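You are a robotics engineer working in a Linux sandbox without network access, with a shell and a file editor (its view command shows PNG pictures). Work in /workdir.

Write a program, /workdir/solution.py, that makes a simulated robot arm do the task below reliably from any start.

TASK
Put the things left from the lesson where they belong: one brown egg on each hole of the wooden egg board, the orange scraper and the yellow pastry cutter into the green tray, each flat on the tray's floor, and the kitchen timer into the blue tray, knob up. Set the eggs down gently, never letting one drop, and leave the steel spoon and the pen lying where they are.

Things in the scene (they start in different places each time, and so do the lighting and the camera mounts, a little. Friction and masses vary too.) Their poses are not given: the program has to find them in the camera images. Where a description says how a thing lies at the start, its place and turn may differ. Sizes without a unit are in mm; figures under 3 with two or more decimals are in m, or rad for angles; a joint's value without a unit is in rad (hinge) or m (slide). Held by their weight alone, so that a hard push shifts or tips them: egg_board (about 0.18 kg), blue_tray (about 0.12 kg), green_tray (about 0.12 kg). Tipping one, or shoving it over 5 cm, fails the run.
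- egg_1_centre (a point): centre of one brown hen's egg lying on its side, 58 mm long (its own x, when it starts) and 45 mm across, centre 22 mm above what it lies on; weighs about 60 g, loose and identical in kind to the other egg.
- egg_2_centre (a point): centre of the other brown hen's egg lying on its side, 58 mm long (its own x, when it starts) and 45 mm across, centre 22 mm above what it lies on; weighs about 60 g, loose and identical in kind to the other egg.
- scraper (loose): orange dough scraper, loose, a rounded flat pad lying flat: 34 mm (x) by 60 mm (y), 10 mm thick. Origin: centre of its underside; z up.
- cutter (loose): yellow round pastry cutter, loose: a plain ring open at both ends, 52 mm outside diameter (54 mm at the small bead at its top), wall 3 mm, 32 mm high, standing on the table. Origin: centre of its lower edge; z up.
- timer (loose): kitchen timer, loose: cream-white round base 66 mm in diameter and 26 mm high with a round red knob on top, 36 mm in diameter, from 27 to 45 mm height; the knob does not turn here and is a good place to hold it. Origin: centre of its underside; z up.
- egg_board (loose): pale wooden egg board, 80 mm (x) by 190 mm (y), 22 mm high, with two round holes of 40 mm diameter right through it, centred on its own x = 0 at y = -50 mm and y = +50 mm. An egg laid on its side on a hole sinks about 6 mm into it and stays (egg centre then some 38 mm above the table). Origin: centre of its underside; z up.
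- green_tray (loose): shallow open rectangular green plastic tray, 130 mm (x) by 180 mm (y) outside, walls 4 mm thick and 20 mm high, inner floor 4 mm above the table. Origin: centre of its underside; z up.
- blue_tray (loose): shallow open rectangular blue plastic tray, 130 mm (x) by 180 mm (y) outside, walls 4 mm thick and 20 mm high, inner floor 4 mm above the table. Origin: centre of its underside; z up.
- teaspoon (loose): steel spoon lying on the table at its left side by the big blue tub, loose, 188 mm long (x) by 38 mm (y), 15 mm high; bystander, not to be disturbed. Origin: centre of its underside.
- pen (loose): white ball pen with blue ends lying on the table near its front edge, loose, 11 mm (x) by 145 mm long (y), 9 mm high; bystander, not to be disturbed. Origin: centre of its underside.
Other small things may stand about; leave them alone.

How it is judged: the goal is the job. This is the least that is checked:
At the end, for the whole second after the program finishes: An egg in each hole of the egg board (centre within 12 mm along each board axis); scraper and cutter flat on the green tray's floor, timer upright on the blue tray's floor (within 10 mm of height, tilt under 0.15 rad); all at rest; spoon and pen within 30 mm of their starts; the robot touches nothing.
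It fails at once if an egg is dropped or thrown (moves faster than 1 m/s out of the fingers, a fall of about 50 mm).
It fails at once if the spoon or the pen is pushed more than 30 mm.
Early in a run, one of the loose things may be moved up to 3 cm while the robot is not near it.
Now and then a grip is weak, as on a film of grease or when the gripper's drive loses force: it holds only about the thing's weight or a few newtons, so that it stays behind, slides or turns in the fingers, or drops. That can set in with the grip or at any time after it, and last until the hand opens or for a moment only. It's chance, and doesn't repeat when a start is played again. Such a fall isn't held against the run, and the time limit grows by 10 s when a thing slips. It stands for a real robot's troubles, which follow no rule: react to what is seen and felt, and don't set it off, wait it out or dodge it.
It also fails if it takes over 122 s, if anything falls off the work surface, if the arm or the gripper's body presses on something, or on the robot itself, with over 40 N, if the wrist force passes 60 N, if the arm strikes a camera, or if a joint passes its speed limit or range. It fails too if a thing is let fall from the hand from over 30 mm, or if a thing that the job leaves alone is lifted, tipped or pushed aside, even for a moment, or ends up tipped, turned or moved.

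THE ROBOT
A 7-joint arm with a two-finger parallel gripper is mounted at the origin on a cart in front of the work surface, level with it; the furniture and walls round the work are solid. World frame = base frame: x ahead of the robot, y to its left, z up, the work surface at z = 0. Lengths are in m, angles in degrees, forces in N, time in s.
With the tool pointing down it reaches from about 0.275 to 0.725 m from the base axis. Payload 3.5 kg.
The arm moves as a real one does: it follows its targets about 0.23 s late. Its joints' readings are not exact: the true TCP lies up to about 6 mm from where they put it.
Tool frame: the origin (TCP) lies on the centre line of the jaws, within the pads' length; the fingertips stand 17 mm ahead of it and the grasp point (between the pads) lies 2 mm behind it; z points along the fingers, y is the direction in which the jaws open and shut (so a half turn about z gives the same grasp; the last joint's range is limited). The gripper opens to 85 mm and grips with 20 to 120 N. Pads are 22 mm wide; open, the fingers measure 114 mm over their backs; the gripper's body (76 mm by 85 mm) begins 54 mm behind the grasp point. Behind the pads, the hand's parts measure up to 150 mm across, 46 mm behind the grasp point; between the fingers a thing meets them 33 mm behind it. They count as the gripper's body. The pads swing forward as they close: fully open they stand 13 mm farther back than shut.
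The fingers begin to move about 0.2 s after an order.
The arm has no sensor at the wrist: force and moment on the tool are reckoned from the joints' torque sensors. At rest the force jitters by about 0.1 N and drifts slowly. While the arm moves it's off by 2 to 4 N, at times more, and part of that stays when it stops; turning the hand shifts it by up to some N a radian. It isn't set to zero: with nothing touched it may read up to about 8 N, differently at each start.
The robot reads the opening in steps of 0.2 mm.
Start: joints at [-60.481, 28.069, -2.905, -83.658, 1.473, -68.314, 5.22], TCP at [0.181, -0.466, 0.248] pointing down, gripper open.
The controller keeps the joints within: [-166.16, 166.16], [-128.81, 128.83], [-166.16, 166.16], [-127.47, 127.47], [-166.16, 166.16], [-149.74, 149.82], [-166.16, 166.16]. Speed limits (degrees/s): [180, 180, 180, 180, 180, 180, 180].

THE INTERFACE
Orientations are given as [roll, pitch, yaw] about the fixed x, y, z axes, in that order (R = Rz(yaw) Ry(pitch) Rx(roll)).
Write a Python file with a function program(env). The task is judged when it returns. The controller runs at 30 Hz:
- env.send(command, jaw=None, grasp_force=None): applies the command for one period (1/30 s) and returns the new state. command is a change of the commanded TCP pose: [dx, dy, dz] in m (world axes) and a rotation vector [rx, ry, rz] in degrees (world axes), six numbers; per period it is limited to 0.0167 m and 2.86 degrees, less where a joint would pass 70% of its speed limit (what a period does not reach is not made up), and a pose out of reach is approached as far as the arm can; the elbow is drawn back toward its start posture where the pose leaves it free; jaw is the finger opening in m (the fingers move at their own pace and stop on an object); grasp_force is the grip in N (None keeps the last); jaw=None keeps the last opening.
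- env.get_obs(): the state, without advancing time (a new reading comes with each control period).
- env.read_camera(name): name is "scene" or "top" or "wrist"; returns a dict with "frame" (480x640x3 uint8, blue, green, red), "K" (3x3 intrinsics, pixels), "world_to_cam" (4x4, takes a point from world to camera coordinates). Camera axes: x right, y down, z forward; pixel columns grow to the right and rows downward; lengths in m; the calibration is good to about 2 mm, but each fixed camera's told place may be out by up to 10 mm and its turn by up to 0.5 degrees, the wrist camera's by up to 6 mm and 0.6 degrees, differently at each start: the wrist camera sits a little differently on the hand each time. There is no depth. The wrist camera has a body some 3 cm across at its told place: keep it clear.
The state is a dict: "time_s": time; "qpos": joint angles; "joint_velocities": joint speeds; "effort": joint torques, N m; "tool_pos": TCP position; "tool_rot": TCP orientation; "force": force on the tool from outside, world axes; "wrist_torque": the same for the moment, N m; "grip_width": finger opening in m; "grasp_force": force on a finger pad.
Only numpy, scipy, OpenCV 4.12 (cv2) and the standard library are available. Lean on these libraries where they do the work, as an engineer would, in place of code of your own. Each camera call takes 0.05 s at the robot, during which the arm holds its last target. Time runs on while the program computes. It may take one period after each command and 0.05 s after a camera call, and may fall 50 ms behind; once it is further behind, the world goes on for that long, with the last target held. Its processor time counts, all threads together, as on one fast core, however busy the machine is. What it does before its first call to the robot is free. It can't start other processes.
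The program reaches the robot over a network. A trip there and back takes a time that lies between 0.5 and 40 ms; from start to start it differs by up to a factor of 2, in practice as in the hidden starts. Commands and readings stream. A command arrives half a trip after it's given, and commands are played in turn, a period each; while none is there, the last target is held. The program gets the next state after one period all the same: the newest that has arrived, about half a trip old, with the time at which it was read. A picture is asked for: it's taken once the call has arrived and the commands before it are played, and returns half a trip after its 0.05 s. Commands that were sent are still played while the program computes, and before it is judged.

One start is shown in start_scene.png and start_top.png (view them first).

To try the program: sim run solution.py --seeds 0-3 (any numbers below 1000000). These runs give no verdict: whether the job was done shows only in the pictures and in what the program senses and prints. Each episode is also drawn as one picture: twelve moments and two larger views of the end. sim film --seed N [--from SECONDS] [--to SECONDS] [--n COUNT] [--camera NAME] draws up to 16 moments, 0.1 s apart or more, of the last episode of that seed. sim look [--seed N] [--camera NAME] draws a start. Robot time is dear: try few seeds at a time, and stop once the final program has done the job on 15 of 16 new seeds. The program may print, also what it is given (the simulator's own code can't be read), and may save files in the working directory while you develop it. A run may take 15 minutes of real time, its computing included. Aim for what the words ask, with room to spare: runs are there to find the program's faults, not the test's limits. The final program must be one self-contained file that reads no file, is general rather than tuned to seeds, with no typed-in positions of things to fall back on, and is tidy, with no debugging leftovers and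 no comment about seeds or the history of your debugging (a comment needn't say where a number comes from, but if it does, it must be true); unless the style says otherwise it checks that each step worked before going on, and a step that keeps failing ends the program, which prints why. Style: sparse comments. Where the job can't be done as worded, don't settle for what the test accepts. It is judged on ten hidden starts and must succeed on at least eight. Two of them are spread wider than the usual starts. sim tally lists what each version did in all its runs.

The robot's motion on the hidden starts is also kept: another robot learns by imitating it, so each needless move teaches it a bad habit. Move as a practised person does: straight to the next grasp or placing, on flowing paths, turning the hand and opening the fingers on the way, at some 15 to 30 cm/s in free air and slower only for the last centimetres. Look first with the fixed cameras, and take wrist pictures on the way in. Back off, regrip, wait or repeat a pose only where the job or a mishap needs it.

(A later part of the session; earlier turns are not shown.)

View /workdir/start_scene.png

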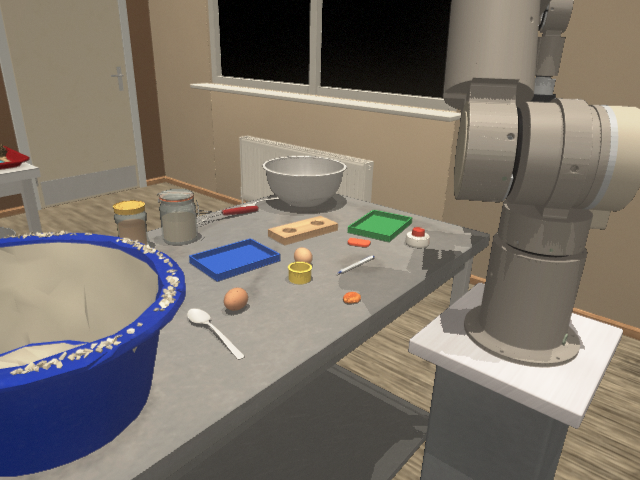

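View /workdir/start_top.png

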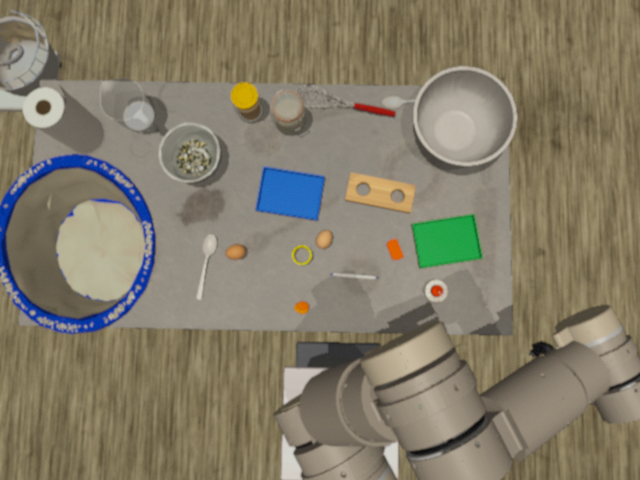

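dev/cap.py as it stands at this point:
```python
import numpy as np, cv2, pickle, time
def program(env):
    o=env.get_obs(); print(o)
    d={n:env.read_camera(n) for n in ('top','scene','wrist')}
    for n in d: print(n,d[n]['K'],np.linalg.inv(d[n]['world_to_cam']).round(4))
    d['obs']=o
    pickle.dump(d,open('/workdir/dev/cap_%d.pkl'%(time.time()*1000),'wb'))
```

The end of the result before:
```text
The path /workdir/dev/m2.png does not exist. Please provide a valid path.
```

```bash
cd /workdir; for s in $(seq 0 40); do mv dev/look/top_$((s+7)).png dev/look/top_$s.png; done; for s in $(seq 41 47); do mv pics/look_$((s+7)).png dev/look/top_$s.png; done;  for s in $(seq 0 23); do mv pics/look_$((s+55)).png dev/look/wrist_$s.png; done; ls pics; python3 -c "
import cv2,numpy as np
im=[cv2.resize(cv2.imread(f'dev/look/wrist_{i}.png'),(480,360)) for i in range(0,16)]
cv2.imwrite('dev/m2.png',np.vstack([np.hstack(im[i:i+4]) for i in range(0,16,4)]))
im=[cv2.imread(f'dev/look/wrist_{i}.png') for i in (0,1,6,11,20,23)]
im=[cv2.resize(np.clip(i[270:440,170:640]*2.,0,255).astype('u1'),None,fx=2,fy=2,interpolation=0) for i in im]
cv2.imwrite('dev/m.png',np.vstack([np.hstack(im[i:i+2]) for i in range(0,6,2)]))"; sim run dev/cap.py --seeds 1-4 >/dev/null; python3 -c "
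import pickle,glob,numpy as np
np.set_printoptions(precision=4,suppress=True,linewidth=200)
from scipy.spatial.transform import Rotation as Ro
for f in sorted(glob.glob('dev/cap_*')):
    d=pickle.load(open(f,'rb'));o=d['obs'];c=d['wrist']
    T=np.eye(4);T[:3,:3]=Ro.from_euler('xyz',o['tool_rot'],degrees=True).as_matrix();T[:3,3]=o['tool_pos']
    M=np.linalg.inv(c['world_to_cam']@T);print(o['tool_pos'],o['tool_rot'],M[:3,3],Ro.from_matrix(M[:3,:3]).as_euler('xyz',degrees=True),c['K'][[0,0,1],[0,2,2]],d['top']['K'][0,0],np.linalg.inv(d['top']['world_to_cam'])[:3,3])
log,pics=pickle.load(open('dev/probe.pkl','rb'))
for p in pics: print(p[0],p[3]['tool_rot'],p[3]['qpos'])
"
```

View /workdir/dev/m2.png

View /workdir/dev/m.png

```text
film_2_0.png
[ 0.1805 -0.4632  0.2461] [-179.9361    0.3865  -68.7492] [ 0.079  -0.0235 -0.1257] [-17.9862  -0.0498  90.0156] [405.9779 316.816  237.5366] 526.4300818306187 [0.3235 0.0377 1.4729]
[ 0.1805 -0.4632  0.2461] [-179.9362    0.3862  -68.7489] [ 0.079  -0.0235 -0.1257] [-17.9867  -0.0496  90.0168] [405.9779 316.816  237.5366] 526.4300818306187 [0.3081 0.0191 1.4986]
[ 0.1805 -0.4632  0.2461] [-179.936     0.3864  -68.7492] [ 0.079  -0.0235 -0.1257] [-17.9863  -0.0497  90.0155] [405.9779 316.816  237.5366] 526.4300818306187 [0.3229 0.0189 1.4927]
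[ 0.1805 -0.4632  0.2461] [-179.9361    0.3864  -68.7491] [ 0.079  -0.0235 -0.1257] [-17.9863  -0.0498  90.0157] [405.9779 316.816  237.5366] 526.4300818306187 [0.3184 0.0285 1.4653]
[ 0.1805 -0.4632  0.2461] [-179.9361    0.3863  -68.7489] [ 0.079  -0.0235 -0.1257] [-17.9864  -0.0498  90.0159] [405.9779 316.816  237.5366] 526.4300818306187 [0.3214 0.0261 1.4601]
start [-179.9365    0.3853  -68.7506] [-60.4811  28.0708  -2.8053 -84.0297   1.5301 -68.3121   5.2198]
start [-179.9365    0.3846  -68.7509] [-60.4814  28.0703  -2.8054 -84.0297   1.5301 -68.3119   5.2196]
start [-179.9366    0.3843  -68.7508] [-60.4815  28.0699  -2.8054 -84.0297   1.5298 -68.312    5.2196]
mv [-179.9975    0.0325  -66.3299] [-58.0716  27.3053  -2.6414 -85.4639   1.3195 -67.2932   5.4012]
mv [-179.997    -0.1487  -55.3791] [-47.9135  25.4172  -0.5629 -90.5359   0.2523 -63.9004   6.8472]
mv [179.9716  -0.3236 -41.3705] [-36.0172  25.9363   3.285  -92.2319  -1.7183 -61.5633   9.1188]
mv [179.9854  -0.4423 -31.6148] [-28.5788  28.8142   6.1617 -89.6278  -3.4713 -61.3063  10.0855]
a [179.9181  -0.3898 -30.0627] [-26.3317  29.8819   4.959  -88.2603  -2.9602 -61.6075   9.426 ]
a [179.9228  -0.387  -30.0629] [-26.1768  29.9537   4.7383 -88.1655  -2.8349 -61.6221   9.327 ]
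b [179.9342  -0.4305  -0.0905] [  2.9458  33.3866   4.6493 -96.557   -3.5026 -49.7761   9.1661]
b [179.9393  -0.4494  -0.0826] [  3.1432  33.4767   4.3858 -96.4326  -3.3165 -49.776    9.011 ]
j0.06 [179.9394  -0.3817  -0.0574] [  4.9609  34.3442   1.7713 -95.2308  -1.4377 -50.0742   7.3975]
j0.034 [179.939   -0.3818  -0.0577] [  6.2787  35.0213  -0.1894 -94.3329   0.009  -50.2729   6.1766]
j0 [179.9387  -0.3819  -0.0581] [  7.1652  35.4999  -1.5287 -93.7199   1.021  -50.4208   5.3341]
low [179.9318  -0.3128  -0.1076] [  31.3957   42.2095   -5.2305 -105.2779    6.1552  -32.5356   22.4445]
touch [179.935   -0.4055  -0.061 ] [  32.2185   45.1872   -6.443  -104.5549    8.5628  -30.3892   20.3546]
```

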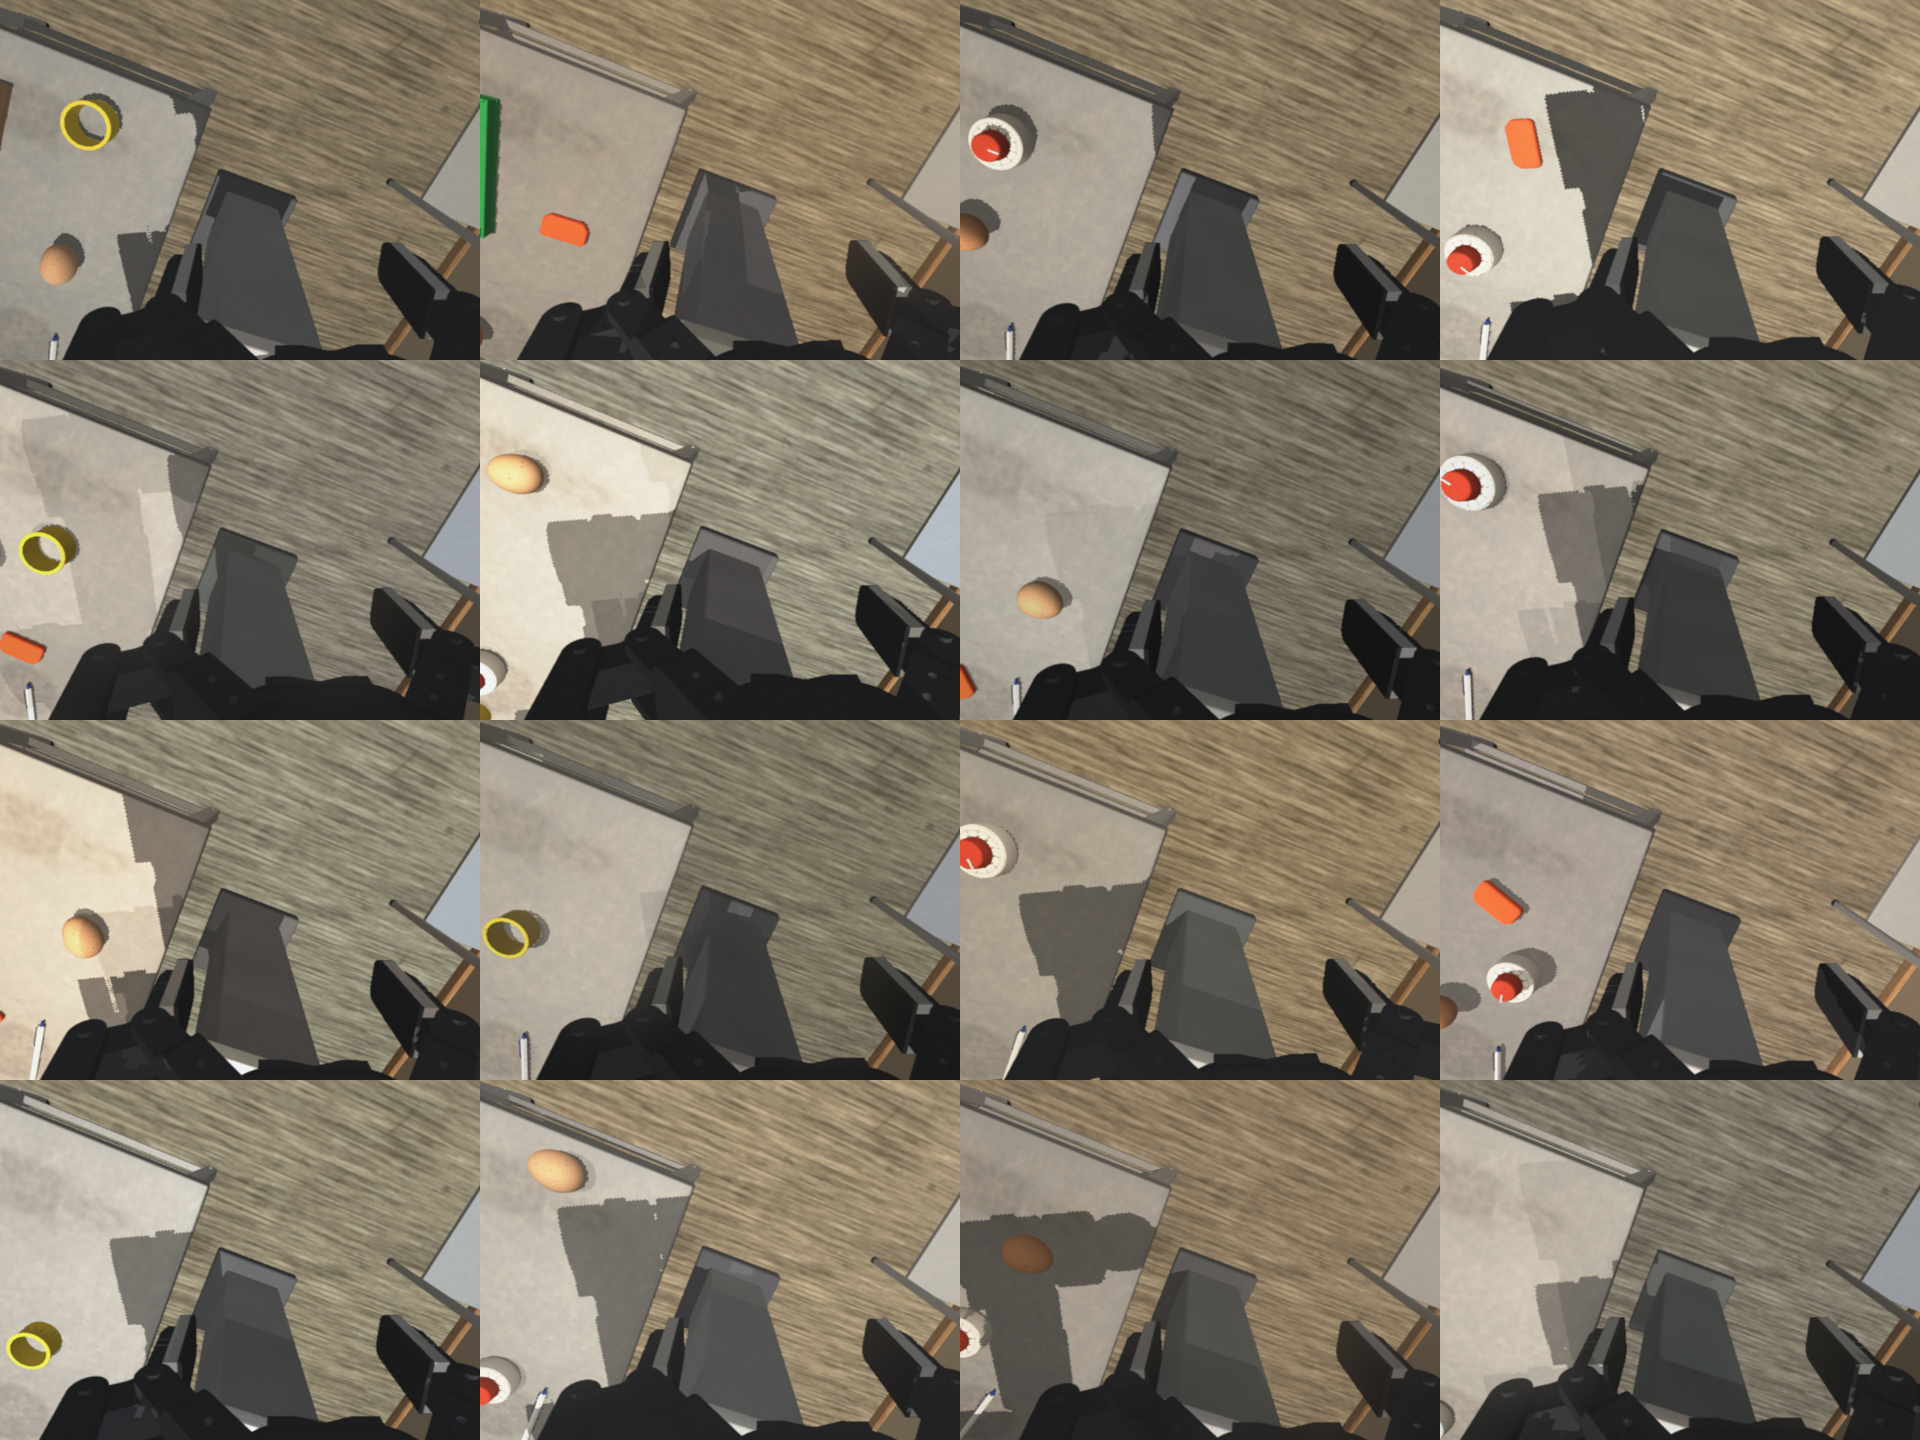

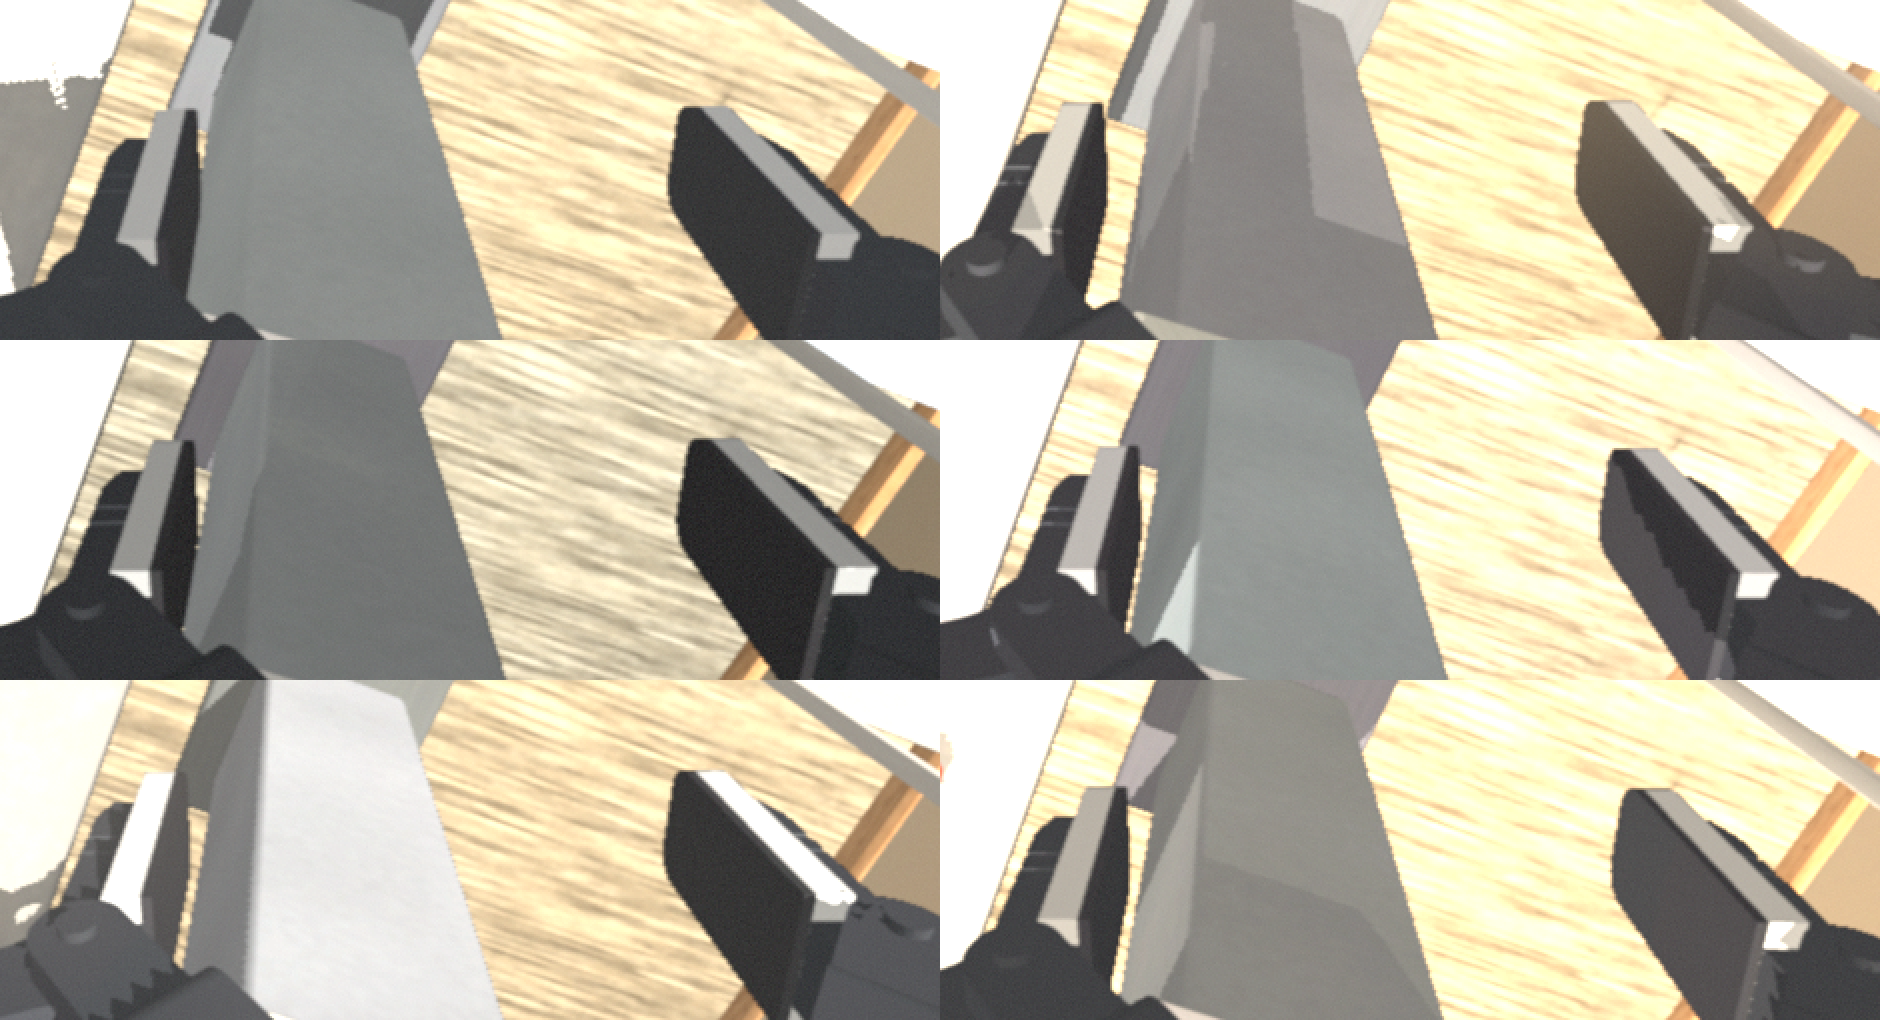

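```bash
cd /workdir; cat > dev/fing.py <<'E'
import pickle,cv2,numpy as np,time
from scipy.spatial.transform import Rotation as Ro
from scipy.ndimage import map_coordinates
from scipy.optimize import minimize
np.set_printoptions(precision=2,suppress=True,linewidth=200)
K=np.array([[405.9779,0,316.816],[0,405.9779,237.5366],[0,0,1]])
Rc=Ro.from_euler('xyz',[-17.9863,-0.0498,90.0157],degrees=True).as_matrix(); pc=np.array([0.079,-0.0235,-0.1257])
def edges(w,tip):
    E=[]
    for s in(-1,1):
        a,b,c=s*w/2,s*(w/2+.0015),s*(w/2+.0075)
        E+=[((.011,a+s*.001,tip),(.011,c,tip)),((.009,a,tip),(-.009,a,tip)),((.011,b,tip-.004),(.011,b,tip-.035)),((.011,c,tip-.002),(.011,c,tip-.035)),((-.011,a,tip-.004),(-.011,a,tip-.025))]
    return np.array(E)
def proj(P,d):
    q=(P-pc-d[...,None,:])@Rc@K.T; return q[...,:2]/q[...,2:]
def cal(im,w=.0853,tip=.004):
    E=edges(w,tip); n=8
    P=np.linspace(E[:,0],E[:,1],n,axis=1).reshape(-1,3)
    t=proj(E[:,1],np.zeros(3))-proj(E[:,0],np.zeros(3)); t/=np.linalg.norm(t,axis=1)[:,None]; t=np.repeat(t,n,0)
    g=np.log(cv2.cvtColor(im,6).astype('f4')+10)
    def mk(s):
        b=cv2.GaussianBlur(g,(0,0),s); gx,gy=cv2.Sobel(b,-1,1,0),cv2.Sobel(b,-1,0,1)
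        def f(d):
            u=proj(P,d/1000); c=[u[...,1],u[...,0]]
            return -np.sqrt(np.abs(map_coordinates(gx,c,order=1)*t[:,1]-map_coordinates(gy,c,order=1)*t[:,0])).mean(-1)
        return f
    G=np.mgrid[-7:7.1:1,-7:7.1:1,-7.5:7.6:2.5].reshape(3,-1).T
    d=G[mk(1.6)(G).argmin()]
    r=minimize(mk(.9),d,method='Nelder-Mead',options=dict(initial_simplex=d+np.r_[np.zeros((1,3)),np.eye(3)*.7],xatol=.05,fatol=1e-3))
    return r.x,r.fun,proj(P,r.x/1000)
D=[];V=[]
for i in range(24):
    im=cv2.imread(f'dev/look/wrist_{i}.png');t=time.time();d,f,u=cal(im);print(i,d,round(f,2),round(time.time()-t,3));D.append(d)
    v=cv2.resize(np.clip(im[300:440,200:620]*2.,0,255).astype('u1'),None,fx=4,fy=4)
    for p in u: cv2.circle(v,tuple(((p-[200,300]+.5)*4).astype(int).tolist()),2,(0,0,255),-1)
    V.append(v)
print(np.mean(D,0),np.std(D,0)); cv2.imwrite('dev/m.png',np.vstack(V[:3]))
log,pics=pickle.load(open('dev/probe.pkl','rb'))
for t,n,c,o in pics:
    if n=='wrist': print(t,cal(c['frame'],o['grip_width'],{'j0.06':.012,'j0.034':.016}.get(t,.004 if o['grip_width']>.08 else .017))[:2])
E
python3 dev/fing.py
cat > dev/col.py <<'E'
import cv2,numpy as np
V=[]
for i in (0,5,8,13,14,17,20,22,24,15,6,23):
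    im=cv2.imread(f'dev/look/top_{i}.png')[120:350,170:540].astype('f4')
    m=np.median((im/im.sum(2,keepdims=True).clip(1)).reshape(-1,3),0); im=im/(3*m)
    h=cv2.cvtColor(im/255,cv2.COLOR_BGR2HSV)
    k=((h[...,1]>.3)&((h[...,0]<80)|(h[...,0]>340))).astype('u1')
    n,l,st,ce=cv2.connectedComponentsWithStats(k)
    print(i,m.round(3),' '.join('[%d,%d a%d h%.0f s%.2f]'%(*ce[j],st[j,4],np.median((h[l==j,0]+40)%360-40),np.percentile(h[l==j,1],75)) for j in range(1,n) if st[j,4]>60))
    V.append(cv2.applyColorMap((h[...,1]*255).astype('u1'),cv2.COLORMAP_TURBO))
cv2.imwrite('dev/m2.png',cv2.resize(np.vstack([np.hstack(V[i:i+3]) for i in range(0,12,3)]),None,fx=1.6,fy=1.6))
E
python3 dev/col.py
```

View /workdir/dev/m.png

View /workdir/dev/m2.png

```text
0 [ 3.41 -2.09  2.6 ] -1.01 0.04
1 [2.95 3.92 3.43] -1.06 0.021
2 [ 5.29 -0.72  2.13] -1.18 0.023
3 [ 0.07 -0.27  4.09] -1.09 0.018
4 [-0.87 -0.17 -3.33] -1.04 0.019
5 [-3.06 -1.46 -0.14] -1.16 0.019
6 [ 0.27 -1.9   6.03] -1.09 0.018
7 [0.68 1.53 4.53] -1.13 0.02
8 [2.18 2.14 3.66] -1.27 0.019
9 [ 0.6  -2.44  3.74] -0.96 0.02
10 [ 4.3   3.66 -0.29] -1.1 0.018
11 [ 5.49 -1.6   1.12] -1.11 0.019
12 [-1.23  0.36  6.1 ] -1.14 0.019
13 [ 0.87 -3.04  4.89] -1.05 0.019
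14 [ 3.17 -1.53  2.67] -0.92 0.018
15 [-0.76  5.39  4.51] -1.02 0.021
16 [3.71 1.05 6.2 ] -0.98 0.019
17 [-3.07  1.1   5.39] -1.17 0.019
18 [ 4.13 -0.85  6.47] -1.09 0.02
19 [2.48 3.12 1.95] -1.13 0.02
20 [-0.16 -0.44  3.43] -1.05 0.019
21 [-1.26 -0.18  4.  ] -1.23 0.018
22 [ 2.72 -0.82  0.39] -1.17 0.018
23 [ 1.79 -0.52  7.57] -1.16 0.019
[1.4  0.18 3.38] [2.39 2.13 2.49]
start (array([ 3.39, -2.13,  2.41]), np.float64(-1.015281868465014))
mv (array([ 3.31, -2.15,  2.32]), np.float64(-1.0114390637810904))
mv (array([ 3.07, -2.15,  1.8 ]), np.float64(-1.05423111097436))
mv (array([ 3.5 , -2.09,  3.45]), np.float64(-0.999096510462849))
mv (array([ 4.95, -1.87,  2.71]), np.float64(-1.0280815754938626))
a (array([ 3.74, -2.12,  3.93]), np.float64(-1.0447995011531923))
b (array([ 3.42, -2.03,  3.56]), np.float64(-1.0850004606953916))
j0.06 (array([ 3.57, -2.  ,  3.14]), np.float64(-1.0239481843791964))
j0.034 (array([ 6.27, -3.43, -0.64]), np.float64(-0.9338058149147646))
j0 (array([ 6.16, -2.79, -0.19]), np.float64(-0.7458135099344785))
low (array([ 6.58, -2.92, -0.43]), np.float64(-0.7238192731125284))
touch (array([ 6.99, -3.09, -1.37]), np.float64(-0.7342740895347281))
0 [0.307 0.337 0.356] [64,112 a273 h24 s1.00] [290,121 a1716 h34 s0.42] [207,118 a244 h30 s0.55] [132,153 a107 h12 s0.99] [325,173 a246 h53 s1.00] [253,174 a231 h33 s0.43] [130,192 a165 h31 s1.00]
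5 [0.297 0.337 0.366] [266,100 a638 h58 s0.34] [56,132 a248 h34 s1.00] [120,133 a232 h33 s0.57] [161,145 a151 h66 s0.66] [307,146 a213 h36 s0.46] [197,146 a95 h15 s0.99]
8 [0.289 0.338 0.371] [188,65 a216 h57 s0.34] [157,86 a100 h60 s0.33] [199,137 a250 h35 s1.00] [161,138 a93 h14 s1.00] [116,147 a160 h66 s0.73] [65,161 a249 h33 s0.57] [273,175 a211 h36 s0.46] [125,191 a152 h41 s1.00]
13 [0.311 0.337 0.352] [162,83 a1670 h38 s0.43] [99,98 a199 h54 s0.74] [241,109 a263 h24 s0.91] [133,140 a235 h30 s0.51] [214,143 a102 h12 s0.82] [331,151 a248 h32 s0.42] [129,183 a161 h33 s1.00]
14 [0.304 0.335 0.361] [273,95 a1712 h40 s0.43] [204,112 a231 h34 s0.43] [171,120 a191 h54 s0.93] [242,146 a113 h13 s1.00] [81,167 a278 h26 s1.00] [296,167 a270 h28 s0.58] [127,196 a173 h28 s1.00]
17 [0.287 0.339 0.375] [54,100 a1751 h43 s0.43] [229,110 a256 h28 s0.97] [243,142 a193 h62 s0.79] [50,147 a240 h33 s0.44] [272,150 a251 h30 s0.54] [126,152 a104 h13 s0.86]
20 [0.306 0.337 0.357] [89,102 a1765 h38 s0.45] [157,107 a115 h12 s0.98] [213,130 a279 h25 s1.00] [304,156 a221 h50 s0.71] [64,165 a236 h30 s0.46] [265,176 a218 h28 s0.45] [122,188 a173 h31 s1.00]
22 [0.302 0.335 0.363] [74,1 a66 h32 s0.39] [178,81 a63 h55 s0.34] [185,130 a94 h14 s1.00] [124,151 a160 h64 s0.69] [73,161 a213 h36 s0.43] [239,173 a243 h32 s0.57] [271,194 a262 h32 s1.00] [127,193 a155 h34 s1.00]
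24 [0.31  0.334 0.356] [284,77 a1150 h69 s0.34] [269,119 a194 h36 s0.44] [54,124 a255 h34 s1.00] [330,133 a110 h14 s0.96] [137,150 a245 h32 s0.56] [215,150 a140 h63 s0.54] [130,184 a154 h40 s1.00]
15 [0.306 0.337 0.357] [161,53 a1245 h48 s0.34] [159,108 a242 h29 s0.78] [324,110 a246 h31 s0.51] [78,116 a168 h33 s0.39] [139,132 a139 h64 s0.54] [187,145 a97 h11 s0.71] [128,189 a152 h40 s1.00]
6 [0.313 0.334 0.353] [186,55 a156 h50 s0.33] [158,67 a296 h49 s0.33] [93,130 a225 h28 s0.49] [144,130 a100 h10 s0.74] [191,142 a257 h27 s0.79] [58,159 a162 h61 s0.65] [260,175 a212 h34 s0.40] [123,183 a148 h38 s1.00]
23 [0.293 0.338 0.37 ] [338,12 a63 h40 s0.33] [88,88 a1722 h42 s0.47] [203,105 a229 h33 s0.46] [244,123 a119 h12 s1.00] [155,137 a252 h30 s0.58] [70,157 a222 h54 s1.00] [256,184 a275 h24 s1.00] [117,184 a172 h30 s1.00]
```

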